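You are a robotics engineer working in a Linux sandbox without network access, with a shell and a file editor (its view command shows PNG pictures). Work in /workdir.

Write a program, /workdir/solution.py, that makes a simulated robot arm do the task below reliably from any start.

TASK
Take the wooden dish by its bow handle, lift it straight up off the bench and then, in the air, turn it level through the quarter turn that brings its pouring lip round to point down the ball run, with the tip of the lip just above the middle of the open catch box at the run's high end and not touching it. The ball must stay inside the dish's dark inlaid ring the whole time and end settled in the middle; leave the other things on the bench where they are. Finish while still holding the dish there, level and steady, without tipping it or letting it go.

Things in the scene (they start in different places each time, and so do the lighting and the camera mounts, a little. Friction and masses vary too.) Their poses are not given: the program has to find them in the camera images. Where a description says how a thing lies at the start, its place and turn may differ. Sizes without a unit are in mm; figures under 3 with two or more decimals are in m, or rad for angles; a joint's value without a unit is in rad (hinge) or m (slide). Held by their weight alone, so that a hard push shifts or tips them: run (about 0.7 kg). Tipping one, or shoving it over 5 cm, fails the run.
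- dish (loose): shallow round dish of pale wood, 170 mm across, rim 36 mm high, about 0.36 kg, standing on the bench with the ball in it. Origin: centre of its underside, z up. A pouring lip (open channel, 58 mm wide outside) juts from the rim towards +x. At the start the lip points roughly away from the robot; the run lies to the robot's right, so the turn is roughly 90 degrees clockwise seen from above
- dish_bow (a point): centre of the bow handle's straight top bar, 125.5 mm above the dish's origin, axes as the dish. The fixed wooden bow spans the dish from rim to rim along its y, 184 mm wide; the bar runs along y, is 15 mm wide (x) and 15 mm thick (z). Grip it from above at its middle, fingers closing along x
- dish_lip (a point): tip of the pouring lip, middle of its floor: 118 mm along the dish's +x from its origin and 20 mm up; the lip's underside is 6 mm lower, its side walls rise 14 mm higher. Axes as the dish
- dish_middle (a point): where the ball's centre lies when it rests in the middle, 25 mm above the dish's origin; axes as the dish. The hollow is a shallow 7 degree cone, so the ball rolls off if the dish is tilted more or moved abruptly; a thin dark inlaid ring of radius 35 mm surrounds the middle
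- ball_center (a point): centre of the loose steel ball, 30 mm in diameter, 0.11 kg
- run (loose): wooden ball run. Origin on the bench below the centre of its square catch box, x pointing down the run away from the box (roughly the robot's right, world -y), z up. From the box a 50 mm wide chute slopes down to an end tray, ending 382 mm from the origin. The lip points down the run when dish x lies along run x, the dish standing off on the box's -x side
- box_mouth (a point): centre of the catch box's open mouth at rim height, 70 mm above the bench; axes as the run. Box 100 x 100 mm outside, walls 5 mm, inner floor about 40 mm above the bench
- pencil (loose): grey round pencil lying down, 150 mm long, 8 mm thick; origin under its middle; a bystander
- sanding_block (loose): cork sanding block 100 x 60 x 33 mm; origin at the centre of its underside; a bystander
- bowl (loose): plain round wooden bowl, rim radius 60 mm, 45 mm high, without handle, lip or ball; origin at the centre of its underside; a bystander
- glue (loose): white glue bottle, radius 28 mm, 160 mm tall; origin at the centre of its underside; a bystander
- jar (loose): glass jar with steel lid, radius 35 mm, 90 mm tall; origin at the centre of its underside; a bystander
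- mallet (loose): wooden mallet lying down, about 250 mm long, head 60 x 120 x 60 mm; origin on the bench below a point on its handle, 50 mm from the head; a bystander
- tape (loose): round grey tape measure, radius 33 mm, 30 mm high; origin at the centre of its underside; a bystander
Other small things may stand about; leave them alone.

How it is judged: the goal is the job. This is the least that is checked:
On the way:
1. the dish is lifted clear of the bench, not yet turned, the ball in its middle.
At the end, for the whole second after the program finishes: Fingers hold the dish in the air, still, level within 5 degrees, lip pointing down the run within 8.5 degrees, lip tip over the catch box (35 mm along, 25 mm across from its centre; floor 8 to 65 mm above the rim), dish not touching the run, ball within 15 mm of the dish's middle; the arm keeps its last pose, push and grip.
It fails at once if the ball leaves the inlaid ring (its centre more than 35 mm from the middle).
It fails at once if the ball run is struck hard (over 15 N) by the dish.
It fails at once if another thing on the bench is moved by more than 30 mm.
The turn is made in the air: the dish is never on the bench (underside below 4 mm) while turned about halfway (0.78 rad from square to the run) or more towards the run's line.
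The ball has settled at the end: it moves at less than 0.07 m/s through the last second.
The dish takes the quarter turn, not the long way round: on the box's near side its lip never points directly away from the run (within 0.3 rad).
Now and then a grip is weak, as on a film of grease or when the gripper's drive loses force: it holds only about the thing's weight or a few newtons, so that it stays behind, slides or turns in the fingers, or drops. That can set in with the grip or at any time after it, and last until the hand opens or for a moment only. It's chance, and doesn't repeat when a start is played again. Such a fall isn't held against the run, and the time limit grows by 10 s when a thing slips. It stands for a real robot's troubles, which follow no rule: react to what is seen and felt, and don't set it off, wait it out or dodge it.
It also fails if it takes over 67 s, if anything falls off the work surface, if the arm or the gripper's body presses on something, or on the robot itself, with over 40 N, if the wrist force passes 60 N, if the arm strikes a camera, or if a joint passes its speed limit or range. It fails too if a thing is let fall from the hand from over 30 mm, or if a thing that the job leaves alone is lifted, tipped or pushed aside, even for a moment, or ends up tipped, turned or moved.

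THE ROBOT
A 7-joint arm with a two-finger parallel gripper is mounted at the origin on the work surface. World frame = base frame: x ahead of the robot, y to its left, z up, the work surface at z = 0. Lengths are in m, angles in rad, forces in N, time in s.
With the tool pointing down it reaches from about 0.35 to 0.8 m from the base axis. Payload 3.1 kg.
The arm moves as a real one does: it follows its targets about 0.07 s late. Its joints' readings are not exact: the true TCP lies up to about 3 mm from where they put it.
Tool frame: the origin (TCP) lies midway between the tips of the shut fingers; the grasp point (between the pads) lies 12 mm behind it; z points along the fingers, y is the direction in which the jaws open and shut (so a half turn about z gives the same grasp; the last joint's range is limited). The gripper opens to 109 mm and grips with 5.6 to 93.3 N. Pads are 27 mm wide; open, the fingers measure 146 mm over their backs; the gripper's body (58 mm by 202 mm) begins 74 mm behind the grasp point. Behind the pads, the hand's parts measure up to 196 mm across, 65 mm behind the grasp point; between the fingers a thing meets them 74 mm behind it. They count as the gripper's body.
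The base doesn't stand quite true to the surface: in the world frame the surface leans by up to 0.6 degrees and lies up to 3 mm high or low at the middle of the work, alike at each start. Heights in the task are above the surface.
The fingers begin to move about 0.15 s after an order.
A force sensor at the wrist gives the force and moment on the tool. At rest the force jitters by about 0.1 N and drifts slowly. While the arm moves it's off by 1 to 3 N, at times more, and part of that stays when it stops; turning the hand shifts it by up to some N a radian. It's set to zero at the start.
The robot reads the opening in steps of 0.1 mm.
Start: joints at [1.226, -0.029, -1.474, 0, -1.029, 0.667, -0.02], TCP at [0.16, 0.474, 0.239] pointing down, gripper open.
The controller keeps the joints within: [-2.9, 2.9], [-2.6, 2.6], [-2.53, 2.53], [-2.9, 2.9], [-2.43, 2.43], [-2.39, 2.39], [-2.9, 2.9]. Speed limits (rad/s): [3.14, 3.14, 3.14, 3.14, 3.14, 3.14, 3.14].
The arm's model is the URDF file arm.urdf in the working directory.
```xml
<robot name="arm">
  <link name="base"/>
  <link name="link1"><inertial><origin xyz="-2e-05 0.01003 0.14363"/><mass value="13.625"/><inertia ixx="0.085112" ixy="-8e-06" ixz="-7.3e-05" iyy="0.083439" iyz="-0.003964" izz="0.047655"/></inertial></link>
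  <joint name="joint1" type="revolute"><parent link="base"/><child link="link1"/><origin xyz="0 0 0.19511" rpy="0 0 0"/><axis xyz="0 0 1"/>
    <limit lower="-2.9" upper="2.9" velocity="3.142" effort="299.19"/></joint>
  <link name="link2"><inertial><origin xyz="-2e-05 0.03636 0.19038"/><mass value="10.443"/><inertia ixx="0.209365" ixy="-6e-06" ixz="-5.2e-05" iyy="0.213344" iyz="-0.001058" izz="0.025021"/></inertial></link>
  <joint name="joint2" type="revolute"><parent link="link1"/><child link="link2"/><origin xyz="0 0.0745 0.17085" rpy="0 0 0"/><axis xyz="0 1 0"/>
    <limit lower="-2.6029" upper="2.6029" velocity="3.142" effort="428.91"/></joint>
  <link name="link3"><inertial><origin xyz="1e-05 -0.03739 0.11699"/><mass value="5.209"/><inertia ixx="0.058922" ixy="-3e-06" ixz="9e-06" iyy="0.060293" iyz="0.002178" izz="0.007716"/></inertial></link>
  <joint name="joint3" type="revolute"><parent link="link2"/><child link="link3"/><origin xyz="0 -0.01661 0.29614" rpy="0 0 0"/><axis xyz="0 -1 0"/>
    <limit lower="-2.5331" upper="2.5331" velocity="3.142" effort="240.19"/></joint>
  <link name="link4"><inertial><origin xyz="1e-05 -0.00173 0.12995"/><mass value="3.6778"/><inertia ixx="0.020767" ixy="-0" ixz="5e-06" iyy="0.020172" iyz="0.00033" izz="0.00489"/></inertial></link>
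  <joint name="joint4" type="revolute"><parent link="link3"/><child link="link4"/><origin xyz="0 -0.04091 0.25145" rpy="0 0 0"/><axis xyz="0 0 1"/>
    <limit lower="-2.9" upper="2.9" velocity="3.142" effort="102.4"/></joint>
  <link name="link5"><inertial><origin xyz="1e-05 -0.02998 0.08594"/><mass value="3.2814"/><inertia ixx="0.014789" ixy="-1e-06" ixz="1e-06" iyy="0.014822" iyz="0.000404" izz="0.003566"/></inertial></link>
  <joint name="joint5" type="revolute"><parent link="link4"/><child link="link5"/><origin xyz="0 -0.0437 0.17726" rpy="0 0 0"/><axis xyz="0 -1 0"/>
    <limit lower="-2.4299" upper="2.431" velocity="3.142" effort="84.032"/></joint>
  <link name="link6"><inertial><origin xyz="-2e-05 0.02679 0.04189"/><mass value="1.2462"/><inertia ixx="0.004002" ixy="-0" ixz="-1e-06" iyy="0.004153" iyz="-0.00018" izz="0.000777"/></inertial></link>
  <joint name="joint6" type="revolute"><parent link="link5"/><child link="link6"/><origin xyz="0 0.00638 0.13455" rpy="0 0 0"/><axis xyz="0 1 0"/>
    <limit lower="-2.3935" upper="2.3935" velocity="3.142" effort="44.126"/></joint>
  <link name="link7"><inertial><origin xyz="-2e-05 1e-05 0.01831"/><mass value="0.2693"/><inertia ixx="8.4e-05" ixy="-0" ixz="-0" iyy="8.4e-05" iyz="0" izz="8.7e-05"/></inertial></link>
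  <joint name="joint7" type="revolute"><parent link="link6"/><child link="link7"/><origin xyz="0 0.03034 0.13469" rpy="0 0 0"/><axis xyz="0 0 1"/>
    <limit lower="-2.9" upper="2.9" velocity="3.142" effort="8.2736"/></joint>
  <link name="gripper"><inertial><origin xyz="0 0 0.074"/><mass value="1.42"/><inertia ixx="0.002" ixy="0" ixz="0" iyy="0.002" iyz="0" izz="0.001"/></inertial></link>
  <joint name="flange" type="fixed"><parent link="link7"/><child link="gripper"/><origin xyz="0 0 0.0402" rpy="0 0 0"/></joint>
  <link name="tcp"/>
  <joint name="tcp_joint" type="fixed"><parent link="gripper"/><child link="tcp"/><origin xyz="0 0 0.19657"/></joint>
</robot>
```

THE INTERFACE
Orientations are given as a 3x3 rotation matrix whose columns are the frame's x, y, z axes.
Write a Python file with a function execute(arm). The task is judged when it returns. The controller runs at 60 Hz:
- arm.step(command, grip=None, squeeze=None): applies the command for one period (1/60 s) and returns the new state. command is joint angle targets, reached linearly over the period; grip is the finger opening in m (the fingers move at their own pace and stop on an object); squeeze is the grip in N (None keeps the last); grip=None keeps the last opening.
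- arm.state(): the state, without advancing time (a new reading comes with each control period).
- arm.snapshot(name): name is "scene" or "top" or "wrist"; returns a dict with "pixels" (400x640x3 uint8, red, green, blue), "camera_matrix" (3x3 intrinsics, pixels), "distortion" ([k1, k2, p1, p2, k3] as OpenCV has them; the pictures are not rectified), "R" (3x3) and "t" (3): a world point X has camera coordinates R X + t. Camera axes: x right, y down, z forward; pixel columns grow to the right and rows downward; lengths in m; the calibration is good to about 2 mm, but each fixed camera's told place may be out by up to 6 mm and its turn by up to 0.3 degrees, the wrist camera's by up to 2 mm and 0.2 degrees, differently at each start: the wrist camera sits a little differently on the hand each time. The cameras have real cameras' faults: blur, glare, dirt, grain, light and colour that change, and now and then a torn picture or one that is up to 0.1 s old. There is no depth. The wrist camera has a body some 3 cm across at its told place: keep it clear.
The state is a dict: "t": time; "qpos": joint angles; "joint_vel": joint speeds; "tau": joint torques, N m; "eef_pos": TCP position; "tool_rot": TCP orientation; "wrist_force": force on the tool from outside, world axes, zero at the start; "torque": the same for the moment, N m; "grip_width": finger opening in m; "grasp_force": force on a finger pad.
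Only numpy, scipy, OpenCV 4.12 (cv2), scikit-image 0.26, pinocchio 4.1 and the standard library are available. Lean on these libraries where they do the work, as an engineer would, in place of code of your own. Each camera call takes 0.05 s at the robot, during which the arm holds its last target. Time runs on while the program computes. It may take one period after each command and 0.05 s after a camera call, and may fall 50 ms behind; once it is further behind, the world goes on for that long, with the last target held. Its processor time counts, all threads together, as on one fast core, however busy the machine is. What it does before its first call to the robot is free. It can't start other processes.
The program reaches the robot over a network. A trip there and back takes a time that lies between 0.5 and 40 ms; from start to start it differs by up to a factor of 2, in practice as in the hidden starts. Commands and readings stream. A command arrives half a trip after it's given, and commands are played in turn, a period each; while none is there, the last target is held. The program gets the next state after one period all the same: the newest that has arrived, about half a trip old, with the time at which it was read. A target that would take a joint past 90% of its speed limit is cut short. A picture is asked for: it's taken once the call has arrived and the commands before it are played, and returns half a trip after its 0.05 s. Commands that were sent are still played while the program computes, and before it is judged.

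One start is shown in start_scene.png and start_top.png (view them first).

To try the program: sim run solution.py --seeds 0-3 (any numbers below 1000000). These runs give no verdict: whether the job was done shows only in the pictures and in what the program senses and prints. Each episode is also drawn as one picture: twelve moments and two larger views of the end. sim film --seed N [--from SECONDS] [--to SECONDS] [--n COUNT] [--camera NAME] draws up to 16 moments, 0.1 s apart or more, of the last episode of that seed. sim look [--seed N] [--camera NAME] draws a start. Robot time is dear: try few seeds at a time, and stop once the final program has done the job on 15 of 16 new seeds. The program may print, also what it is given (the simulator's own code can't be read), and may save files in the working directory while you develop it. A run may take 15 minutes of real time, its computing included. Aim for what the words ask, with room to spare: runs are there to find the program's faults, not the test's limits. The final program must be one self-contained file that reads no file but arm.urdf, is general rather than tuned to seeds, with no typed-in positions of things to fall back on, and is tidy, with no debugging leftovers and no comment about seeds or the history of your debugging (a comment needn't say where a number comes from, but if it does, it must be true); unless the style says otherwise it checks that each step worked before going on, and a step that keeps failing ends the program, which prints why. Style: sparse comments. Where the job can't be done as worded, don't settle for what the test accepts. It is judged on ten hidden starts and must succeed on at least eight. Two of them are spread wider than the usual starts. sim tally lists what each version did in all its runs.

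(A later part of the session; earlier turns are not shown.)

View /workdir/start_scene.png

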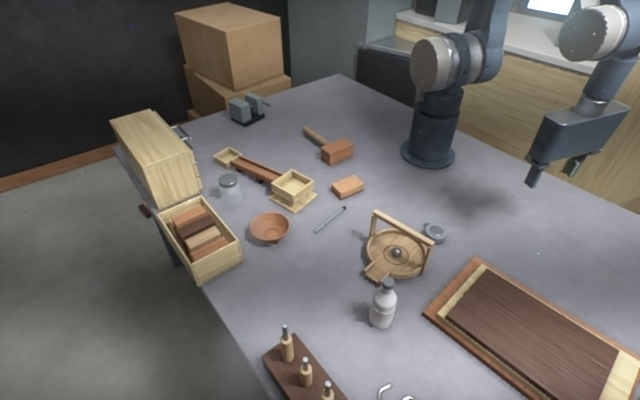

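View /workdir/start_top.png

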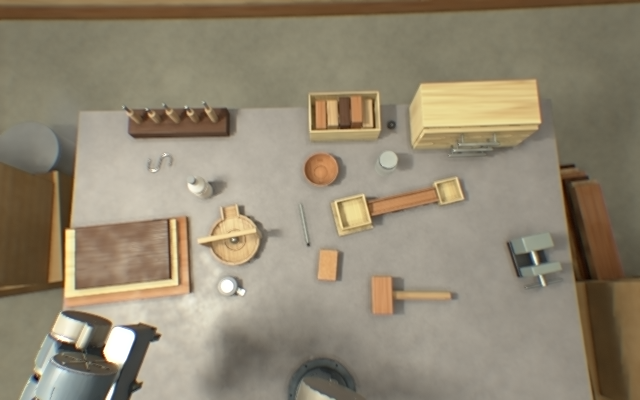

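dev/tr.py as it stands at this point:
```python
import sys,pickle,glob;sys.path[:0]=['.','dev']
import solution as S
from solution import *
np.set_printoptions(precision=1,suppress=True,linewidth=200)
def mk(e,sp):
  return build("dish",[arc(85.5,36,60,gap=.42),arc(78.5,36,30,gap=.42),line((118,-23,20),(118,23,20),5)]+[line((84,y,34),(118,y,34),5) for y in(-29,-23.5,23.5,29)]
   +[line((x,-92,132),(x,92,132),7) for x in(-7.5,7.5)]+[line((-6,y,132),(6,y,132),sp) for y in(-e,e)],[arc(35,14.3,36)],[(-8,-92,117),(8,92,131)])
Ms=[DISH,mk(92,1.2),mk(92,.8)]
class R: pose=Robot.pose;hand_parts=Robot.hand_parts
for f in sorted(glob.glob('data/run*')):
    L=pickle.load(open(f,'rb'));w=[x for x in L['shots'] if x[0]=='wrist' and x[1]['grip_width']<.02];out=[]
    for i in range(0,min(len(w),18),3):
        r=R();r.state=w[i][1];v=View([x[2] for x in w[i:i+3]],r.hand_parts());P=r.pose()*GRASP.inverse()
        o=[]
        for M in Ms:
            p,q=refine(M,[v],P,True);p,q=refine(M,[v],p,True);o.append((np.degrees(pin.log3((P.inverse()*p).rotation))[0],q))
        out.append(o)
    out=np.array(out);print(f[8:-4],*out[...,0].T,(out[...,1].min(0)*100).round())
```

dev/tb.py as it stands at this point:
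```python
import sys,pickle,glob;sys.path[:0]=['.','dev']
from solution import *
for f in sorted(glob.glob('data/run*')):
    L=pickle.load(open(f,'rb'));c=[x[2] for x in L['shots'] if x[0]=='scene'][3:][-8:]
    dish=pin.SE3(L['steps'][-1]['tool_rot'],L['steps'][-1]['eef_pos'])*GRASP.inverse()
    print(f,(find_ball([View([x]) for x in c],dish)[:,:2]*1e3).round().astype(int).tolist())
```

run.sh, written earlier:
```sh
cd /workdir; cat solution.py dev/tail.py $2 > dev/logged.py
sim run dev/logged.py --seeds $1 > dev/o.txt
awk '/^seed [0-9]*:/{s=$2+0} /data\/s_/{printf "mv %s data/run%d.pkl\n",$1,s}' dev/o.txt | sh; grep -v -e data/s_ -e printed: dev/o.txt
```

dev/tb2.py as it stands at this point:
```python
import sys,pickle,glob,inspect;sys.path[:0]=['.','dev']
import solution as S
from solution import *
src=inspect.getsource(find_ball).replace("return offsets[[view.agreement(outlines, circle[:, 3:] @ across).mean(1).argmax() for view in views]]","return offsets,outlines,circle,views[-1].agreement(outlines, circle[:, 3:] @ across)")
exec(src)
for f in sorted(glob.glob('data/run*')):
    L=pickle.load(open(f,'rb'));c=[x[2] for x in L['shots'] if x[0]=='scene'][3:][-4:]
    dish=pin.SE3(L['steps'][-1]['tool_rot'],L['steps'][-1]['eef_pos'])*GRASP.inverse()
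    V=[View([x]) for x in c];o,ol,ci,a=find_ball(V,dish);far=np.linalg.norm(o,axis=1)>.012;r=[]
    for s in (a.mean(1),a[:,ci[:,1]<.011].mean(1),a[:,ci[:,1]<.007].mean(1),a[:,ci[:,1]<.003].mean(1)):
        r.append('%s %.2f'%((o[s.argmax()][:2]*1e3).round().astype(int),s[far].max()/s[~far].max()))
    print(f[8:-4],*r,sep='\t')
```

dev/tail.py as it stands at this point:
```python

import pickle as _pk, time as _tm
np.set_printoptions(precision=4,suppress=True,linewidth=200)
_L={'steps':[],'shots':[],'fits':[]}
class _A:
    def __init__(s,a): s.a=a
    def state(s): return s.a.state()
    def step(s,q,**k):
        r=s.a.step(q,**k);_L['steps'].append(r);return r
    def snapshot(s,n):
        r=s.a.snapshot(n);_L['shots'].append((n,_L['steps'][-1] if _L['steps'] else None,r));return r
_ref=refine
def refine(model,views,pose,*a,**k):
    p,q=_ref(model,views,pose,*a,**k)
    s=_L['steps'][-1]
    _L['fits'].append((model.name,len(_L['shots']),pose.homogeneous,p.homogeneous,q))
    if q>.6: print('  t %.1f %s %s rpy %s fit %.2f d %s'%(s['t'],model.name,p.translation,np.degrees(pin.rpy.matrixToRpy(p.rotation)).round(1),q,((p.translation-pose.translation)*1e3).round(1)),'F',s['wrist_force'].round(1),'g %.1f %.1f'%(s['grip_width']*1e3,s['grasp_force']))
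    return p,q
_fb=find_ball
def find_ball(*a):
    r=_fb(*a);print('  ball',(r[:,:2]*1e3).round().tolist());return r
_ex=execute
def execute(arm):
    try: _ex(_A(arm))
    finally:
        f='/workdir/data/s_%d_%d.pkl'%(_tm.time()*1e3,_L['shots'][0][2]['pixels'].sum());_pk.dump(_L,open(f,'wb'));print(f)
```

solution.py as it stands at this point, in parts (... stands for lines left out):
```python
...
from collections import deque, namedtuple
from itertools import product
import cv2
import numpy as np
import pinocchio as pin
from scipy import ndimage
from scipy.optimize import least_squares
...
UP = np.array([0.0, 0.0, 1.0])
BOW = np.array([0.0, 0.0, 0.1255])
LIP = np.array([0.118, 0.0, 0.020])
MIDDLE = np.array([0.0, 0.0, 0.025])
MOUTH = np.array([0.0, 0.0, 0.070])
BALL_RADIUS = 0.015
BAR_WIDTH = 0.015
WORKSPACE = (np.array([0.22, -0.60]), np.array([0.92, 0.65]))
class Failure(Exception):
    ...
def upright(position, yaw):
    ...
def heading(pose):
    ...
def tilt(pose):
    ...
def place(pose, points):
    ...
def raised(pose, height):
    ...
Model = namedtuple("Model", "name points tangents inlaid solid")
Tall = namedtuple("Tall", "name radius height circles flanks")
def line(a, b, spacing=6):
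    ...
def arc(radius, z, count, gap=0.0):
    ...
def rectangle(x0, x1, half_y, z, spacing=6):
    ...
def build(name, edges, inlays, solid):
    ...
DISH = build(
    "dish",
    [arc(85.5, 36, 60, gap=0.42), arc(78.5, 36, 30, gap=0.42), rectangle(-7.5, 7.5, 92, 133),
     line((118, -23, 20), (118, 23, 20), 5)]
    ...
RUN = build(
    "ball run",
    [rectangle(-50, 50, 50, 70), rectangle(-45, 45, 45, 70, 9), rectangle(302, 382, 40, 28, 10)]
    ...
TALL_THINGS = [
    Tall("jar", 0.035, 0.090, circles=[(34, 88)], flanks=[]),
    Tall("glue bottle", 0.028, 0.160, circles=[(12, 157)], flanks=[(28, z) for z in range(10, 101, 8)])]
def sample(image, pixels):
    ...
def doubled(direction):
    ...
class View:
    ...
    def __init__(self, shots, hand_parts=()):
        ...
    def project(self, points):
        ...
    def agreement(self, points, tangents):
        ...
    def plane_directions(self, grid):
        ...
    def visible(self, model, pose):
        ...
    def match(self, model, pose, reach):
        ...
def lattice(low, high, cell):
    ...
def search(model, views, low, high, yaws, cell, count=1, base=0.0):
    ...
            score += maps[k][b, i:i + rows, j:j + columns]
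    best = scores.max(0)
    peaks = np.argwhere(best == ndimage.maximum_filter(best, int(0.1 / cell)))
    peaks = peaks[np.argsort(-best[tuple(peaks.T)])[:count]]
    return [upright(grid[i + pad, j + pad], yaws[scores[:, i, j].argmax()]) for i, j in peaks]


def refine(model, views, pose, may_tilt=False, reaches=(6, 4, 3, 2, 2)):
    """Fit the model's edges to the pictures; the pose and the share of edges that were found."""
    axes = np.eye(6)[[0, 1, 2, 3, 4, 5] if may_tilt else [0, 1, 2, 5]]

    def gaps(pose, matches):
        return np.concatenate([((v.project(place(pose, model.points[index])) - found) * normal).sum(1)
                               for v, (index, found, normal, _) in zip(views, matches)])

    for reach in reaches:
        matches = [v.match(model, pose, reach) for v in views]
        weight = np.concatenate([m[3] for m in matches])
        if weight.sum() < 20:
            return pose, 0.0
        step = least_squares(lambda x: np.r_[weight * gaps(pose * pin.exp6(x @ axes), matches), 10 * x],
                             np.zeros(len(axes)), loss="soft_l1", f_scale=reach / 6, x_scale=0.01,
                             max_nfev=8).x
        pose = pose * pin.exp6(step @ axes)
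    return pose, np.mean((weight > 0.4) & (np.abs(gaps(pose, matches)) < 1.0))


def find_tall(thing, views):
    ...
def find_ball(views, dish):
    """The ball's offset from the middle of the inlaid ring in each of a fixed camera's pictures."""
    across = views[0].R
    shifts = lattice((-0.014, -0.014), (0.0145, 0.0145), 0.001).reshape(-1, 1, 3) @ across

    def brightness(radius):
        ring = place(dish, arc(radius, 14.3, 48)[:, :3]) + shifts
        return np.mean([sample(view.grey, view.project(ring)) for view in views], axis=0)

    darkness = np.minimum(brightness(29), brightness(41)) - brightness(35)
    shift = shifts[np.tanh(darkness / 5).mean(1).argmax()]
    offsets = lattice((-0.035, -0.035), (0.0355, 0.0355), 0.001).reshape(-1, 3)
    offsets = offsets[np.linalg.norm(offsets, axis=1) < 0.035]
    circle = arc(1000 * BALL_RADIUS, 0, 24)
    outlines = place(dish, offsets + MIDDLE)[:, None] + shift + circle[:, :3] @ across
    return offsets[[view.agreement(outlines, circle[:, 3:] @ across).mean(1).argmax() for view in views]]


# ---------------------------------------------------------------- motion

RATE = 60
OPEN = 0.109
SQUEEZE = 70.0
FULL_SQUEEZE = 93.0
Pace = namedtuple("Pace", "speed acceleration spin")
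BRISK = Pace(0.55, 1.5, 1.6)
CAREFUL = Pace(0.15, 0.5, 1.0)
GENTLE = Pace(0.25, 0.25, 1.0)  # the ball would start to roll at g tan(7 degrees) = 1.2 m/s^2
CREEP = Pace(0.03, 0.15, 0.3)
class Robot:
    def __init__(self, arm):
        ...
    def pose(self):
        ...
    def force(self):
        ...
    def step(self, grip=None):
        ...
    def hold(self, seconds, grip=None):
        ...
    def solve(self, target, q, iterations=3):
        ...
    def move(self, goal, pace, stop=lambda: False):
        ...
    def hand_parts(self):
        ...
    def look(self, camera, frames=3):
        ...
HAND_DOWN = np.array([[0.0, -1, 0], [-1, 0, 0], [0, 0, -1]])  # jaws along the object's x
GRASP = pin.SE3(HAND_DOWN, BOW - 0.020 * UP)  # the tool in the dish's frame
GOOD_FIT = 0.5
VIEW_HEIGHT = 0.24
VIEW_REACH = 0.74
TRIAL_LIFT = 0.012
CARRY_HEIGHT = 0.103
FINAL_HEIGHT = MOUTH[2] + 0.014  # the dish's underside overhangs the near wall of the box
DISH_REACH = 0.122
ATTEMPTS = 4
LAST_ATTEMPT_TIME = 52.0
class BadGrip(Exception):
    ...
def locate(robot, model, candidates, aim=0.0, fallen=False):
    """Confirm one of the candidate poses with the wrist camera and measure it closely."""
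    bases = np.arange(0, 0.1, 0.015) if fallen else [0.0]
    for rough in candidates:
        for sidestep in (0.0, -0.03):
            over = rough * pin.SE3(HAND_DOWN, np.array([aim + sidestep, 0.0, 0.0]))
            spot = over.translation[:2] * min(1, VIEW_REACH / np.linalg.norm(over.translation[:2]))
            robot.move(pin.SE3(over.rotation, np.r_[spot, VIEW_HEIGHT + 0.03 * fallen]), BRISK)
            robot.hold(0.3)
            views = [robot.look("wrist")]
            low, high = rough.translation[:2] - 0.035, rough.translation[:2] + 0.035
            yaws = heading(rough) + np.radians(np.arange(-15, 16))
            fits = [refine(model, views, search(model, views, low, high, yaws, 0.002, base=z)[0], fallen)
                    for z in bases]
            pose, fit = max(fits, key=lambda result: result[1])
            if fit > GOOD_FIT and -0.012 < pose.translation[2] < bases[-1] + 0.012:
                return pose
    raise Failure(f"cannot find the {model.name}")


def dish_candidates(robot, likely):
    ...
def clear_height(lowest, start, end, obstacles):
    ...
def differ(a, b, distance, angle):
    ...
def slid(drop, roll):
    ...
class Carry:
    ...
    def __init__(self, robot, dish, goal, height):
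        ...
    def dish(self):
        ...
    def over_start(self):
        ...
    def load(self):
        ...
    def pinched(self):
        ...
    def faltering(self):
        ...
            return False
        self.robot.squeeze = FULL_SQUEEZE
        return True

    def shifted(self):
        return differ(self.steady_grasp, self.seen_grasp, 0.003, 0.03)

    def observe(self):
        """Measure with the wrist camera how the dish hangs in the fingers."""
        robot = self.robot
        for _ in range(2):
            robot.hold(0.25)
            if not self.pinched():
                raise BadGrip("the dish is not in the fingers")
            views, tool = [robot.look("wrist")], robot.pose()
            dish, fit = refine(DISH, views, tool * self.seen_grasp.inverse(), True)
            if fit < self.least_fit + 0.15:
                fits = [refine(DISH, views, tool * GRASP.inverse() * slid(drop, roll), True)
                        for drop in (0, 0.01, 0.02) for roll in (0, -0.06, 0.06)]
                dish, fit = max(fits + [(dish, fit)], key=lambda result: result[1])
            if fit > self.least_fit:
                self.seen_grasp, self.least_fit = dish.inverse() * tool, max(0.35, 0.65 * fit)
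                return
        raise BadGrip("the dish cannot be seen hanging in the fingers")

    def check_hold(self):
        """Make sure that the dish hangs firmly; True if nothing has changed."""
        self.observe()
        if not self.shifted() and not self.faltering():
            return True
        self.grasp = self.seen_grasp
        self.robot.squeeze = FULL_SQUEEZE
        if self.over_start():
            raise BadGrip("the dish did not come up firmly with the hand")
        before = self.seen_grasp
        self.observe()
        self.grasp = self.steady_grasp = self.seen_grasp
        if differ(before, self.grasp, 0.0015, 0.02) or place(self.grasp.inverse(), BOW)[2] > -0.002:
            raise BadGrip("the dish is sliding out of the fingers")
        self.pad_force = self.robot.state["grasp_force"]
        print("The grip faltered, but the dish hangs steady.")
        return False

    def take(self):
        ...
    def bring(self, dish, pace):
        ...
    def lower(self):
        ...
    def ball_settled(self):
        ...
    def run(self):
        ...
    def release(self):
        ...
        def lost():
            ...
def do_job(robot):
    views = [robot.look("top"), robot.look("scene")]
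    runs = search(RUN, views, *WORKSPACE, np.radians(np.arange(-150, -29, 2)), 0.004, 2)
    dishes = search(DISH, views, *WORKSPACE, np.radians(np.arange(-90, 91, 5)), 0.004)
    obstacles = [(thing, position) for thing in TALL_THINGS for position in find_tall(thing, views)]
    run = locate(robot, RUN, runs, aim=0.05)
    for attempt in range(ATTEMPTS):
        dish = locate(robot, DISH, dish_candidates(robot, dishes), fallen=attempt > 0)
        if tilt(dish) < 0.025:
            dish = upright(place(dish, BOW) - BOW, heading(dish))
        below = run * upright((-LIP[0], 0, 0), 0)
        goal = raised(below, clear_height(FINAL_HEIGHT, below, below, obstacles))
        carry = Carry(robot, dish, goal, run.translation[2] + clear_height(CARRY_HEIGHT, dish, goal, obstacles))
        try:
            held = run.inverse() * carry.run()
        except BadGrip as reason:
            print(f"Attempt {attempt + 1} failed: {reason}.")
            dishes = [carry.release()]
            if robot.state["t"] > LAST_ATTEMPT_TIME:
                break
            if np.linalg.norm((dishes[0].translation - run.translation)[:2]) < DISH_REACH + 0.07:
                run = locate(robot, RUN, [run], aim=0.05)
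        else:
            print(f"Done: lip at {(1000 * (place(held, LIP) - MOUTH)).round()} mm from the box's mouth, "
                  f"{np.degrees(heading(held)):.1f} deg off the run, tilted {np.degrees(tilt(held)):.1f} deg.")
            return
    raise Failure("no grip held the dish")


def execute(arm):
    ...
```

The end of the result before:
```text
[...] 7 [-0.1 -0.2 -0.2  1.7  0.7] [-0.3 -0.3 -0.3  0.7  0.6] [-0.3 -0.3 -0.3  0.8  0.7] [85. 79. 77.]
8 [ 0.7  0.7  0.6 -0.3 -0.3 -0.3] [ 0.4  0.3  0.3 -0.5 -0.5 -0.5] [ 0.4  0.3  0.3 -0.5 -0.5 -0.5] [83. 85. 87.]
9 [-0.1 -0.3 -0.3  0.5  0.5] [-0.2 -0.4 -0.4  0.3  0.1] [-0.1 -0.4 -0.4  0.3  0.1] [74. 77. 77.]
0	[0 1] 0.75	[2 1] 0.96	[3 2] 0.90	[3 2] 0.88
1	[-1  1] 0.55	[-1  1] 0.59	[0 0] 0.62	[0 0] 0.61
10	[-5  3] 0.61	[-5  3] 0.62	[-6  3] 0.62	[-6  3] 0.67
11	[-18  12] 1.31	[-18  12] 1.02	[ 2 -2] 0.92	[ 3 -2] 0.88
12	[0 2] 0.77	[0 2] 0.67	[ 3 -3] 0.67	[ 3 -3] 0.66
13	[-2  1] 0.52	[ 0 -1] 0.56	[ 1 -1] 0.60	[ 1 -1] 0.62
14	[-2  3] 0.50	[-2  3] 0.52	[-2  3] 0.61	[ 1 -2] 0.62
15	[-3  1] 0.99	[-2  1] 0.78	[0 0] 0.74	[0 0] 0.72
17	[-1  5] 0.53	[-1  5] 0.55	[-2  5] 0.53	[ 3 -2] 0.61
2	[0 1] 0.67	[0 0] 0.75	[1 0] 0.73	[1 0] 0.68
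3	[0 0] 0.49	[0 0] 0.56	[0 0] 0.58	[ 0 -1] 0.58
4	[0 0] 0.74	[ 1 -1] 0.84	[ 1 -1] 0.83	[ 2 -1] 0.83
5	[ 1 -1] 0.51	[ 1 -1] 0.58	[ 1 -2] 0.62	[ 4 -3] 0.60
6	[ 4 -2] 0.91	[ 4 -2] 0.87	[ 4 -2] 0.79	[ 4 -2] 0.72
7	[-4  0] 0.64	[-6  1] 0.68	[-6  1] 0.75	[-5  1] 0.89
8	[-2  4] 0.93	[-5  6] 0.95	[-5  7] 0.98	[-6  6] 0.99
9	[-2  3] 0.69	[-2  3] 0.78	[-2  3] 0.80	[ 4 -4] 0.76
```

```bash
cd /workdir; python3 - <<'E'
s=open('solution.py').read()
s=s.replace('''def refine(model, views, pose, may_tilt=False, reaches=(6, 4, 3, 2, 2)):
    """Fit the model's edges to the pictures; the pose and the share of edges that were found."""
    axes = np.eye(6)[[0, 1, 2, 3, 4, 5] if may_tilt else [0, 1, 2, 5]]
''','''# The twists along which a fit may move a pose. A hanging dish slides down and swings about its bow.
FREE = np.eye(6)
STANDING = FREE[[0, 1, 2, 5]]
HANGING = upright(BOW, 0).action.T[[0, 2, 3, 4, 5]]


def refine(model, views, pose, axes):
    """Fit the model's edges to the pictures; the pose and the share of edges that were found."""
''').replace('for reach in reaches:','for reach in (6, 4, 3, 2, 2):')
s=s.replace('''    bases = np.arange(0, 0.1, 0.015) if fallen else [0.0]
''','''    bases, axes = (np.arange(0, 0.1, 0.015), FREE) if fallen else ([0.0], STANDING)
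''').replace('base=z)[0], fallen)','base=z)[0], axes)')
s=s.replace('''result[1])
            if fit > GOOD_FIT''','''result[1])
            if fallen and tilt(pose) < 0.04:
                pose, fit = refine(model, views, upright(pose.translation, heading(pose)), STANDING)
            if fit > GOOD_FIT''')
s=s.replace('''        if tilt(dish) < 0.025:
            dish = upright(place(dish, BOW) - BOW, heading(dish))
''','')
s=s.replace('def observe(self):','def observe(self, axes=HANGING):').replace('seen_grasp.inverse(), True)','seen_grasp.inverse(), axes)').replace('tool * GRASP.inverse() * slid(drop, roll), True)','tool * self.steady_grasp.inverse() * slid(drop, roll), axes)')
s=s.replace('''grip=0.0)
        self.observe()''','''grip=0.0)
        self.observe(STANDING)''')
open('solution.py','w').write(s)
t=open('dev/tr.py').read()
t=t[:t.index('        o=[]')]+'''        if i==0: p,q=refine(DISH,[v],P,STANDING)
        else: p,q=refine(DISH,[v],P*rel,HANGING)
        rel=P.inverse()*p;out.append([*np.degrees(pin.log3(rel.rotation))[:2],rel.translation[2]*1e3,q*100])
    print(f[8:-4],*np.array(out).T)
'''
open('dev/tr.py','w').write(t)
t=open('dev/tb2.py').read()
t=t.replace("    for s in (a.mean(1),a[:,ci[:,1]<.011].mean(1),a[:,ci[:,1]<.007].mean(1),a[:,ci[:,1]<.003].mean(1)):","""    v=V[-1];C=ol.mean(1,keepdims=True);g=sample(cv2.morphologyEx(v.grey,cv2.MORPH_TOPHAT,np.ones((7,7))),v.project(C))[:,0]
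    near=np.linalg.norm(((C[:,0]-C[g.argmax(),0])@v.R.T)[:,:2],axis=1)<.011
    for s in (a.mean(1)+.2*near,a[:,ci[:,1]<.011].mean(1)+.2*near,a[:,ci[:,1]<.007].mean(1)+.2*near):""")
open('dev/tb2.py','w').write(t)
E
export OMP_NUM_THREADS=1 OPENBLAS_NUM_THREADS=1; python3 dev/tr.py; python3 dev/tb2.py
```

```text
0 [ 0.   0.  -0.2] [-0.   0.6  0.6] [-0.6 -0.2 -0.6] [74.6 80.8 81.5]
1 [-0. -0. -0.] [0.  0.4 0.4] [0.3 0.  0. ] [84.  87.8 86.9]
10 [-0.  -0.1 -0.  -0.1 -0.1] [ 0.   0.1  0.1 -0.1 -0.1] [ 0.  -0.6 -0.  -0.  -0.1] [85.5 85.7 82.7 85.5 87.1]
11 [ 0.  -0.4 -0.2 -0.1 -0.1 -0.1] [-0.   0.2  0.2  0.2  0.2  0.2] [-0.1 -0.1  0.4  0.8  0.8  0.7] [90.  93.8 91.5 88.5 88.5 89.2]
12 [-0.  -0.3 -0.3  0.1 -0.   0. ] [0.  0.8 0.5 0.7 0.7 0.7] [-0.1 -0.2 -6.6  0.  -0.5 -0.3] [80.  89.2 87.9 84.6 84.6 84.6]
13 [-0.  -0.2 -0.1 -0.1 -0.1] [-0.   0.6  0.5  0.1  0.1] [ 0.4 -0.   0.6  1.   1.1] [86.2 90.  90.8 86.8 83.7]
14 [ 0.  -0.1 -0.1 -0.  -0.1] [-0.   0.5  0.5  0.7  0.7] [-0.2 -0.   0.3  0.6  0.4] [66.2 92.3 90.  86.9 86.2]
15 [ 0.  -0.3 -0.1 -0.1 -0.1] [-0.   0.6  0.5  0.5  0.5] [-0.8 -0.1  0.3  0.4  0.4] [73.9 89.4 93.9 87.8 87. ]
17 [ 0.  -0.1 -0.  -0.1 -0.1] [0.  0.3 0.2 0.4 0.4] [0.1 0.2 0.4 0.5 0.3] [84.6 87.7 86.2 87.7 88.4]
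2 [ 0.  -0.1 -0.1] [-0.   0.4  0.4] [-0.2  1.   0.8] [73.6 91.5 87.6]
3 [ 0.  -1.1 -1.  -0.9 -1. ] [-0.   0.6  0.6  0.5  0.5] [ 0.  -0.8 -0.7 -0.6 -0.7] [78.5 82.2 79.1 87.6 93. ]
4 [ 0.  -0.3 -0.3 -0.3 -0.4 -0.3] [0.  0.6 0.6 0.5 0.4 0.3] [-1.2  0.7  0.2  0.7  0.3  0.7] [68.9 93.1 93.1 93.8 79.2 69.8]
5 [ 0.  -0.2  0.   0.   0. ] [-0.  -0.  -0.1  0.5  0.5] [ 0.3 -0.1  0.2  0.3  0.2] [81.5 84.5 82.3 86.9 83.1]
6 [ 0.  -0.2  0.  -0.1 -0.2 -0.2] [ 0.   0.  -0.1  0.4  0.4  0.4] [ 0.3 -0.3  0.6  0.6  0.5  0.4] [80.8 83.1 82.3 83.8 77.7 82.3]
7 [-0.  -0.3 -0.1 -0.1 -0.1] [0.  0.4 0.4 0.3 0.3] [-0.4 -0.1  0.3 -0.2 -0.4] [78.5 86.2 88.5 86.2 83.8]
8 [-0.  -0.3 -0.2 -0.2 -0.2 -0.2] [0.  0.5 0.5 0.5 0.5 0.5] [-0.1 -0.1  0.3  0.6  0.4  0.5] [74.6 91.5 93.1 85.4 83.1 83.1]
9 [-0.  -0.4 -0.3 -0.3 -0.3] [0.  0.4 0.5 0.3 0.3] [ 0.5 -0.2 -0.   0.1 -0.2] [82.3 90.7 86.8 85.3 72.1]
0	[0 1] 0.80	[2 1] 0.90	[3 2] 0.86
1	[-1  1] 0.47	[-1  1] 0.54	[0 0] 0.58
10	[-5  3] 0.66	[-5  3] 0.67	[-6  3] 0.69
11	[ 2 -2] 0.90	[ 1 -1] 0.77	[ 2 -2] 0.76
12	[0 2] 0.82	[0 2] 0.78	[ 3 -3] 0.77
13	[-2  1] 0.64	[ 0 -1] 0.68	[ 1 -1] 0.70
14	[-2  3] 0.62	[-2  3] 0.66	[-2  3] 0.73
15	[-3  1] 0.72	[-2  1] 0.80	[0 0] 0.80
17	[-1  5] 0.58	[-1  5] 0.59	[-2  5] 0.65
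2	[0 1] 0.75	[0 0] 0.81	[1 0] 0.79
3	[0 0] 0.60	[0 0] 0.66	[0 0] 0.67
4	[0 0] 0.74	[ 1 -1] 0.66	[ 1 -1] 0.67
5	[ 1 -1] 0.64	[ 1 -1] 0.69	[ 1 -2] 0.73
6	[ 4 -2] 0.88	[ 4 -2] 0.81	[ 4 -2] 0.80
7	[-4  0] 0.74	[-6  1] 0.72	[-6  1] 0.72
8	[-2  4] 0.98	[-5  6] 0.95	[-5  7] 0.98
9	[-2  3] 0.78	[-2  3] 0.85	[-2  3] 0.86
```

```bash
cd /workdir; python3 - <<'E'
s=open('solution.py').read()
s=s.replace('HANGING = upright','JUST_GRIPPED = FREE[[0, 1, 2, 4, 5]]\nHANGING = upright').replace('self.observe(STANDING)','self.observe(JUST_GRIPPED)')
a=s.index('    circle = arc(1000');b=s.index('# ---------------------------------------------------------------- motion')
s=s[:a]+'''    centres = place(dish, offsets + MIDDLE) + shift
    circle = arc(1000 * BALL_RADIUS, 0, 24)
    circle = circle[circle[:, 1] < 0.73 * BALL_RADIUS]  # its lower edge merges with its shadow
    found = []
    for view in views:
        roundness = view.agreement(centres[:, None] + circle[:, :3] @ across, circle[:, 3:] @ across).mean(1)
        glint = sample(cv2.morphologyEx(view.grey, cv2.MORPH_TOPHAT, np.ones((7, 7))), view.project(centres))
        shiny = np.linalg.norm((centres - centres[glint.argmax()]) @ across[:2].T, axis=1) < 0.011
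        found.append(offsets[np.argmax(roundness + 0.2 * shiny)])
    return np.array(found)


'''+s[b:]
open('solution.py','w').write(s)
t=open('dev/tail.py').read()
t=t.replace("        f='/workdir","        _L['shots']=_L['shots'][:70]\n        f='/workdir")
open('dev/tail.py','w').write(t)
E
python3 dev/tb.py | cut -c1-70; sed -n '/- the job/,$p' solution.py
```

```text
data/run0.pkl [[2, 2], [-1, -6], [2, 1]]
data/run1.pkl [[-1, 1], [-1, 1], [-1, 1]]
data/run10.pkl [[-3, 2], [-5, 3], [-5, 3], [-5, 3]]
data/run11.pkl [[1, -1], [1, -1], [1, -1], [1, -1], [1, -1], [2, -2], 
data/run12.pkl [[0, 2], [0, 2], [0, 2], [0, 2]]
data/run13.pkl [[1, -1], [1, -1], [1, -1], [0, -1]]
data/run14.pkl [[0, 1], [-2, 3], [-2, 3], [-2, 3]]
data/run15.pkl [[-2, 1], [-2, 1], [-2, 1], [-2, 1]]
data/run17.pkl [[-1, 4], [-1, 5], [-1, 5], [-1, 5]]
data/run2.pkl [[0, 0], [0, 0], [0, 0]]
data/run3.pkl [[0, -1], [0, 0], [0, 0], [0, 0]]
data/run4.pkl [[1, -1], [1, -1], [1, -1], [1, -1], [1, -1], [1, -1], [
data/run5.pkl [[1, -1], [1, -1], [1, -1], [1, -1]]
data/run6.pkl [[4, -2], [4, -2], [4, -2], [4, -2], [4, -2], [4, -2], [
data/run7.pkl [[-5, 1], [-6, 1], [-6, 1], [-6, 1]]
data/run8.pkl [[-5, 6], [-5, 6], [-6, 6], [-6, 6], [-5, 6], [-5, 6], [
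data/run9.pkl [[-2, 3], [-2, 3], [-2, 3], [-2, 3]]
# ---------------------------------------------------------------- the job

HAND_DOWN = np.array([[0.0, -1, 0], [-1, 0, 0], [0, 0, -1]])  # jaws along the object's x
GRASP = pin.SE3(HAND_DOWN, BOW - 0.020 * UP)  # the tool in the dish's frame
GOOD_FIT = 0.5
VIEW_HEIGHT = 0.24
VIEW_REACH = 0.74
TRIAL_LIFT = 0.012
CARRY_HEIGHT = 0.103
FINAL_HEIGHT = MOUTH[2] + 0.014  # the dish's underside overhangs the near wall of the box
DISH_REACH = 0.122
ATTEMPTS = 4
LAST_ATTEMPT_TIME = 52.0


class BadGrip(Exception):
    """The dish has to be gripped anew."""


def locate(robot, model, candidates, aim=0.0, fallen=False):
    """Confirm one of the candidate poses with the wrist camera and measure it closely."""
    bases, axes = (np.arange(0, 0.1, 0.015), FREE) if fallen else ([0.0], STANDING)
    for rough in candidates:
        for sidestep in (0.0, -0.03):
            over = rough * pin.SE3(HAND_DOWN, np.array([aim + sidestep, 0.0, 0.0]))
            spot = over.translation[:2] * min(1, VIEW_REACH / np.linalg.norm(over.translation[:2]))
            robot.move(pin.SE3(over.rotation, np.r_[spot, VIEW_HEIGHT + 0.03 * fallen]), BRISK)
            robot.hold(0.3)
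            views = [robot.look("wrist")]
            low, high = rough.translation[:2] - 0.035, rough.translation[:2] + 0.035
            yaws = heading(rough) + np.radians(np.arange(-15, 16))
            fits = [refine(model, views, search(model, views, low, high, yaws, 0.002, base=z)[0], axes)
                    for z in bases]
            pose, fit = max(fits, key=lambda result: result[1])
            if fallen and tilt(pose) < 0.04:
                pose, fit = refine(model, views, upright(pose.translation, heading(pose)), STANDING)
            if fit > GOOD_FIT and -0.012 < pose.translation[2] < bases[-1] + 0.012:
                return pose
    raise Failure(f"cannot find the {model.name}")


def dish_candidates(robot, likely):
    """The likely poses, then those found by the fixed cameras with the arm out of their way."""
    yield from likely
    robot.move(raised(robot.home, 0.03), BRISK)
    robot.hold(0.3)
    views = [robot.look("top"), robot.look("scene")]
    yield from search(DISH, views, *WORKSPACE, np.radians(np.arange(-180, 91, 5)), 0.004, 2)


def clear_height(lowest, start, end, obstacles):
    """The height at which the dish passes over everything between two poses."""
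    turn = heading(start.inverse() * end)
    swept = np.vstack([place(upright(start.translation + share * (end.translation - start.translation),
                                     heading(start) + share * turn), DISH.points)
                       for share in np.linspace(0, 1, 40)])
    for thing, position in obstacles:
        if np.linalg.norm((swept - position)[:, :2], axis=1).min() < thing.radius + 0.02:
            lowest = max(lowest, thing.height + 0.011)
    return lowest


def differ(a, b, distance, angle):
    change = a.inverse() * b
    return np.linalg.norm(change.translation) > distance or np.linalg.norm(pin.log3(change.rotation)) > angle


def slid(drop, roll):
    """The dish's motion when its bow slides down and turns between the pads."""
    bow = upright(BOW, 0)
    return bow * pin.exp6(np.array([0.0, 0, -drop, roll, 0, 0])) * bow.inverse()


class Carry:
    """One try at gripping the dish and bringing it to its goal."""

    def __init__(self, robot, dish, goal, height):
        self.robot, self.start, self.goal = robot, dish, goal
        height = max(height, dish.translation[2] + 2 * TRIAL_LIFT)
        self.above_start = upright([*dish.translation[:2], height], heading(dish))
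        self.above_goal = upright([*goal.translation[:2], height], heading(goal))
        self.grasp = GRASP  # the one that moves are planned with
        self.seen_grasp = self.steady_grasp = GRASP
        self.pad_force = SQUEEZE
        self.least_fit = 0.35
        self.unloaded = robot.force()[2]

    def dish(self):
        return self.robot.pose() * self.grasp.inverse()

    def over_start(self):
        return np.linalg.norm((place(self.dish(), BOW) - place(self.start, BOW))[:2]) < 0.012

    def load(self):
        return self.unloaded - self.robot.force()[2]

    def pinched(self):
        return abs(self.robot.state["grip_width"] - BAR_WIDTH) < 0.007

    def faltering(self):
        """True if the fingers lose the bow or their force; they then squeeze as hard as they can."""
        if self.pinched() and self.robot.state["grasp_force"] > self.pad_force - 3:
            return False
        self.robot.squeeze = FULL_SQUEEZE
        return True

    def shifted(self):
        return differ(self.steady_grasp, self.seen_grasp, 0.003, 0.03)

    def observe(self, axes=HANGING):
        """Measure with the wrist camera how the dish hangs in the fingers."""
        robot = self.robot
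        for _ in range(2):
            robot.hold(0.25)
            if not self.pinched():
                raise BadGrip("the dish is not in the fingers")
            views, tool = [robot.look("wrist")], robot.pose()
            dish, fit = refine(DISH, views, tool * self.seen_grasp.inverse(), axes)
            if fit < self.least_fit + 0.15:
                fits = [refine(DISH, views, tool * self.steady_grasp.inverse() * slid(drop, roll), axes)
                        for drop in (0, 0.01, 0.02) for roll in (0, -0.06, 0.06)]
                dish, fit = max(fits + [(dish, fit)], key=lambda result: result[1])
            if fit > self.least_fit:
                self.seen_grasp, self.least_fit = dish.inverse() * tool, max(0.35, 0.65 * fit)
                return
        raise BadGrip("the dish cannot be seen hanging in the fingers")

    def check_hold(self):
        """Make sure that the dish hangs firmly; True if nothing has changed."""
        self.observe()
        if not self.shifted() and not self.faltering():
            return True
        self.grasp = self.seen_grasp
        self.robot.squeeze = FULL_SQUEEZE
        if self.over_start():
            raise BadGrip("the dish did not come up firmly with the hand")
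        before = self.seen_grasp
        self.observe()
        self.grasp = self.steady_grasp = self.seen_grasp
        if differ(before, self.grasp, 0.0015, 0.02) or place(self.grasp.inverse(), BOW)[2] > -0.002:
            raise BadGrip("the dish is sliding out of the fingers")
        self.pad_force = self.robot.state["grasp_force"]
        print("The grip faltered, but the dish hangs steady.")
        return False

    def take(self):
        robot = self.robot
        robot.squeeze = SQUEEZE
        robot.step(grip=0.06)
        free = robot.force()
        if not robot.move(self.start * GRASP, CAREFUL, lambda: np.linalg.norm(robot.force() - free) > 8):
            raise BadGrip("the hand met something on its way to the bow")
        robot.hold(0.15)
        self.unloaded = robot.force()[2]
        for opening in np.r_[np.linspace(0.06, 0.028, 15), np.linspace(0.028, 0.01, 30)]:
            robot.step(grip=opening)
        robot.hold(0.2, grip=0.0)
        self.observe(JUST_GRIPPED)
        self.steady_grasp = self.seen_grasp
        if self.faltering() or differ(GRASP, self.seen_grasp, 0.008, 0.07):
            raise BadGrip("the fingers have no firm hold of the bow")
        self.bring(raised(self.start, TRIAL_LIFT), GENTLE)
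        if self.load() < 2:
            raise BadGrip("the hand does not bear the dish's weight")

    def bring(self, dish, pace):
        for _ in range(4):
            arrived = self.robot.move(dish * self.grasp, pace, self.faltering)
            if self.check_hold() and arrived:
                return
        raise BadGrip("the dish keeps shifting in the fingers")

    def lower(self):
        """Sink to the goal. If the dish touches something, back off and aim higher."""
        robot, weight = self.robot, self.load()
        if robot.move(self.goal * self.grasp, CREEP, lambda: self.faltering() or self.load() < weight - 2):
            return True
        if self.pinched() and self.load() < weight - 2:
            self.goal = raised(self.goal, min(0.01, (self.above_goal.translation - self.goal.translation)[2]))
            robot.move(self.above_goal * self.grasp, GENTLE)
        return False

    def ball_settled(self):
        offsets = find_ball([self.robot.look("scene", 1) for _ in range(4)], self.dish())
        return np.linalg.norm(offsets, axis=1).max() < 0.012 and np.ptp(offsets, axis=0).max() < 0.0035

    def run(self):
        self.take()
        self.bring(self.above_start, CAREFUL)
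        self.bring(self.above_goal, GENTLE)
        if self.above_goal.translation[2] > self.goal.translation[2] + 0.03:
            self.above_goal = raised(self.goal, CARRY_HEIGHT - FINAL_HEIGHT)
            self.bring(self.above_goal, CAREFUL)
        for _ in range(8):
            done = self.lower() and self.ball_settled()
            if self.check_hold() and done:
                return self.robot.pose() * self.seen_grasp.inverse()
        raise Failure("the dish is over the box, but dish and ball were not seen to come to rest")

    def release(self):
        """Put the dish back if it is still held, open the hand and rise; where the dish should be."""
        robot = self.robot

        def lost():
            return not self.pinched()

        if self.pinched() and not self.over_start():
            rise = self.above_start.translation[2] - self.dish().translation[2]
            if rise < 0.003 or robot.move(raised(robot.target, rise), GENTLE, lost):
                robot.move(self.above_start * self.grasp, GENTLE, lost)
        for gap, pace in ((0.02, CAREFUL), (0.0, CREEP)):
            if self.pinched() and self.load() > -1 and self.dish().translation[2] > self.start.translation[2] + gap:
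                robot.move(raised(self.start, gap) * self.grasp, pace, lambda: lost() or self.load() < -1)
        dish = self.dish()
        robot.hold(0.15)
        robot.hold(0.7, grip=OPEN)
        robot.move(raised(robot.target, max(0.0, VIEW_HEIGHT + 0.03 - robot.target.translation[2])), BRISK)
        return upright(dish.translation, heading(dish))


def do_job(robot):
    views = [robot.look("top"), robot.look("scene")]
    runs = search(RUN, views, *WORKSPACE, np.radians(np.arange(-150, -29, 2)), 0.004, 2)
    dishes = search(DISH, views, *WORKSPACE, np.radians(np.arange(-90, 91, 5)), 0.004)
    obstacles = [(thing, position) for thing in TALL_THINGS for position in find_tall(thing, views)]
    run = locate(robot, RUN, runs, aim=0.05)
    for attempt in range(ATTEMPTS):
        dish = locate(robot, DISH, dish_candidates(robot, dishes), fallen=attempt > 0)
        below = run * upright((-LIP[0], 0, 0), 0)
        goal = raised(below, clear_height(FINAL_HEIGHT, below, below, obstacles))
        carry = Carry(robot, dish, goal, run.translation[2] + clear_height(CARRY_HEIGHT, dish, goal, obstacles))
        try:
            held = run.inverse() * carry.run()
        except BadGrip as reason:
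            print(f"Attempt {attempt + 1} failed: {reason}.")
            dishes = [carry.release()]
            if robot.state["t"] > LAST_ATTEMPT_TIME:
                break
            if np.linalg.norm((dishes[0].translation - run.translation)[:2]) < DISH_REACH + 0.07:
                run = locate(robot, RUN, [run], aim=0.05)
        else:
            print(f"Done: lip at {(1000 * (place(held, LIP) - MOUTH)).round()} mm from the box's mouth, "
                  f"{np.degrees(heading(held)):.1f} deg off the run, tilted {np.degrees(tilt(held)):.1f} deg.")
            return
    raise Failure("no grip held the dish")


def execute(arm):
    try:
        do_job(Robot(arm))
    except Failure as reason:
        print(f"Stopped: {reason}.")
```

```bash
cd /workdir; python3 - <<'E'
s=open('solution.py').read()
s=s.replace('''        self.grasp = self.seen_grasp
        self.robot.squeeze = FULL_SQUEEZE
''','''        planned = self.robot.target * self.grasp.inverse()
        self.grasp = self.seen_grasp
        self.robot.squeeze = FULL_SQUEEZE
''').replace('''hangs steady.")
''','''hangs steady.")
        self.robot.move(planned * self.grasp, GENTLE, self.faltering)
''')
a=s.index('    def lower(self)');b=s.index('    def ball_settled')
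s=s[:a]+'''    def lower(self, weight):
        """Sink to the goal. If the dish touches something, back off and aim higher."""
        robot = self.robot
        arrived = robot.move(self.goal * self.grasp, CREEP, lambda: self.faltering() or self.load() < weight - 2)
        robot.hold(0.15)
        if self.pinched() and self.load() < weight - 1.5:
            self.goal = raised(self.goal, min(0.01, (self.above_goal.translation - self.goal.translation)[2]))
            robot.move(self.above_goal * self.grasp, GENTLE)
            return False
        return arrived

'''+s[b:]
s=s.replace('''        for _ in range(8):
            done = self.lower() and''','''        weight = self.load()
        for _ in range(6):
            done = self.lower(weight) and''')
s=s.replace('ATTEMPTS = 4','ATTEMPTS = 6').replace('TIME = 52.0','TIME = 47.0')
open('solution.py','w').write(s)
E
cat > dev/inj_drop.py <<'E'
_st=_A.step;_I={'n':0,'y0':None}
def _step(s,q,**k):
    r=_L['steps'][-1] if _L['steps'] else None
    if r and r['grasp_force']>30 and _I['y0'] is None: _I['y0']=r['eef_pos'].copy()
    if _I['y0'] is not None and (_I['n'] or np.linalg.norm((r['eef_pos']-_I['y0'])[:2])>.03) and _I['n']<21:
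        _I['n']+=1;k['grip']=.019 if _I['n']<20 else 0.
    return _st(s,q,**k)
_A.step=_step
E
sed "s/_I\['n'\]+=1;k.*/_I['n']+=1;k['squeeze']=5.6/; s/>.03)/>.12)/; s/<21/<40/" dev/inj_drop.py > dev/inj_weak.py
(sh dev/run.sh 15 dev/inj_drop.py; sh dev/run.sh 6 dev/inj_weak.py) | cut -c1-150
```

```text
seed 15: ran (30.06 s, 1.28 s of it while the program computed)
  peaks (forces smoothed over 0.04 s; joint_speed as a share of its limit): {'wrist_N': 5.81, 'joint_speed': 0.38}
      t 4.1 ball run [ 0.6959 -0.0355  0.0007] rpy [   0.     0.  -101.7] fit 0.93 d [-1.1 -0.5  0.7] F [-0.3 -0.5  0.4] g 109.3 0.0
      t 6.9 dish [0.4329 0.2258 0.0035] rpy [ 0.  -0.   3.2] fit 0.88 d [-0.1  0.8  3.5] F [-0.2  0.3  0.2] g 109.3 0.0
      t 10.1 dish [0.4308 0.2274 0.0038] rpy [0.  0.5 3.2] fit 0.92 d [-2.7  1.4  0.3] F [0.1 0.3 1. ] g 14.5 70.0
      t 11.1 dish [0.4299 0.2269 0.0159] rpy [-0.1  0.6  3.2] fit 0.89 d [-0.6 -0.3 -0.3] F [-0.   0.3 -3.8] g 14.5 70.0
      t 12.7 dish [0.4297 0.2272 0.1037] rpy [0.  0.6 3.2] fit 0.94 d [0.5 0.4 0.3] F [ 0.   0.1 -4.1] g 14.5 70.0
    Attempt 1 failed: the dish is not in the fingers.
      t 16.8 dish [0.4885 0.196  0.0026] rpy [ -0.    0.9 -18.7] fit 0.86 d [ -4.7  -0.2 -12.4] F [-0.1 -0.1  0.3] g 109.1 0.0
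      t 16.8 dish [0.4891 0.196  0.0023] rpy [  0.    0.  -18.9] fit 0.83 d [ 0.6  0.  -0.3] F [-0.1 -0.1  0.3] g 109.1 0.0
      t 20.7 dish [0.4872 0.1979 0.0032] rpy [  0.    0.6 -18.9] fit 0.94 d [-2.2  1.7  0.9] F [ 0.7 -0.   0.3] g 14.4 70.0
      t 21.7 dish [0.4864 0.1977 0.0153] rpy [ -0.2   0.6 -18.9] fit 0.92 d [-0.6 -0.2 -0.4] F [ 0.3 -0.1 -3.8] g 14.4 70.0
      t 23.3 dish [0.4864 0.1975 0.1043] rpy [ -0.1   0.6 -18.9] fit 0.89 d [0.5 0.2 0.3] F [ 0.1  0.2 -4.1] g 14.4 70.0
      t 26.5 dish [0.721  0.0825 0.1043] rpy [  -0.     0.9 -101.6] fit 0.86 d [ 0.  -0.1 -0.2] F [ 0.1 -0.2 -4.3] g 14.4 70.0
      ball [[0.0, 2.0], [0.0, 2.0], [0.0, 2.0], [0.0, 2.0]]
      t 28.5 dish [0.7212 0.0824 0.0855] rpy [  -0.1    0.8 -101.6] fit 0.82 d [-0.2  0.  -0. ] F [-0.1 -0.2 -4.1] g 14.4 70.0
    Done: lip at [-2.  1. 33.] mm from the box's mouth, 0.1 deg off the run, tilted 0.8 deg.
seed 15 drawn, picture: /workdir/pics/film_41_15.png
1 run
seed 6: ran (20.33 s, 1.0 s of it while the program computed)
  peaks (forces smoothed over 0.04 s; joint_speed as a share of its limit): {'wrist_N': 5.85, 'joint_speed': 0.51}
      t 4.0 ball run [ 0.4478 -0.1097  0.0026] rpy [  0.    0.  -93.4] fit 0.97 d [ 0.8 -0.7  2.6] F [ 0.  -0.2 -0.1] g 109.3 0.0
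      t 6.5 dish [0.5566 0.2859 0.0029] rpy [ 0.  -0.   0.5] fit 0.84 d [-0.4  0.9  2.9] F [-0.4  0.2  0. ] g 109.3 0.0
      t 9.7 dish [0.5566 0.2874 0.0032] rpy [ 0.  -0.1  0.7] fit 0.82 d [-0.3  1.4  0.3] F [0.  0.1 0.2] g 14.5 70.0
      t 10.7 dish [0.5559 0.287  0.0153] rpy [-0.2 -0.   0.6] fit 0.87 d [-0.7 -0.4 -0.6] F [-0.3 -0.1 -3.8] g 14.5 70.0
      t 12.2 dish [0.5558 0.2868 0.1054] rpy [-0.1 -0.   0.6] fit 0.84 d [0.5 0.3 0.4] F [-0.2 -0.1 -4.3] g 14.5 70.0
      t 14.9 dish [0.4886 0.0971 0.1063] rpy [ -0.1   0.3 -63.5] fit 0.85 d [-0.1 -0.5 -0.1] F [ 0.4 -0.2 -4. ] g 14.2 93.0
      t 16.8 dish [0.4559 0.0081 0.106 ] rpy [ -0.2   0.3 -93.4] fit 0.86 d [ 0.1 -0.1  0.3] F [ 0.2 -0.4 -4.7] g 14.2 93.0
      ball [[4.0, -2.0], [4.0, -2.0], [4.0, -2.0], [4.0, -2.0]]
      t 18.8 dish [0.4558 0.008  0.087 ] rpy [ -0.2   0.3 -93.4] fit 0.78 d [-0.1  0.  -0. ] F [-0.1 -0.4 -4.2] g 14.2 93.0
    Done: lip at [ 0.  1. 34.] mm from the box's mouth, -0.1 deg off the run, tilted 0.4 deg.
seed 6 drawn, picture: /workdir/pics/film_42_6.png
1 run
```

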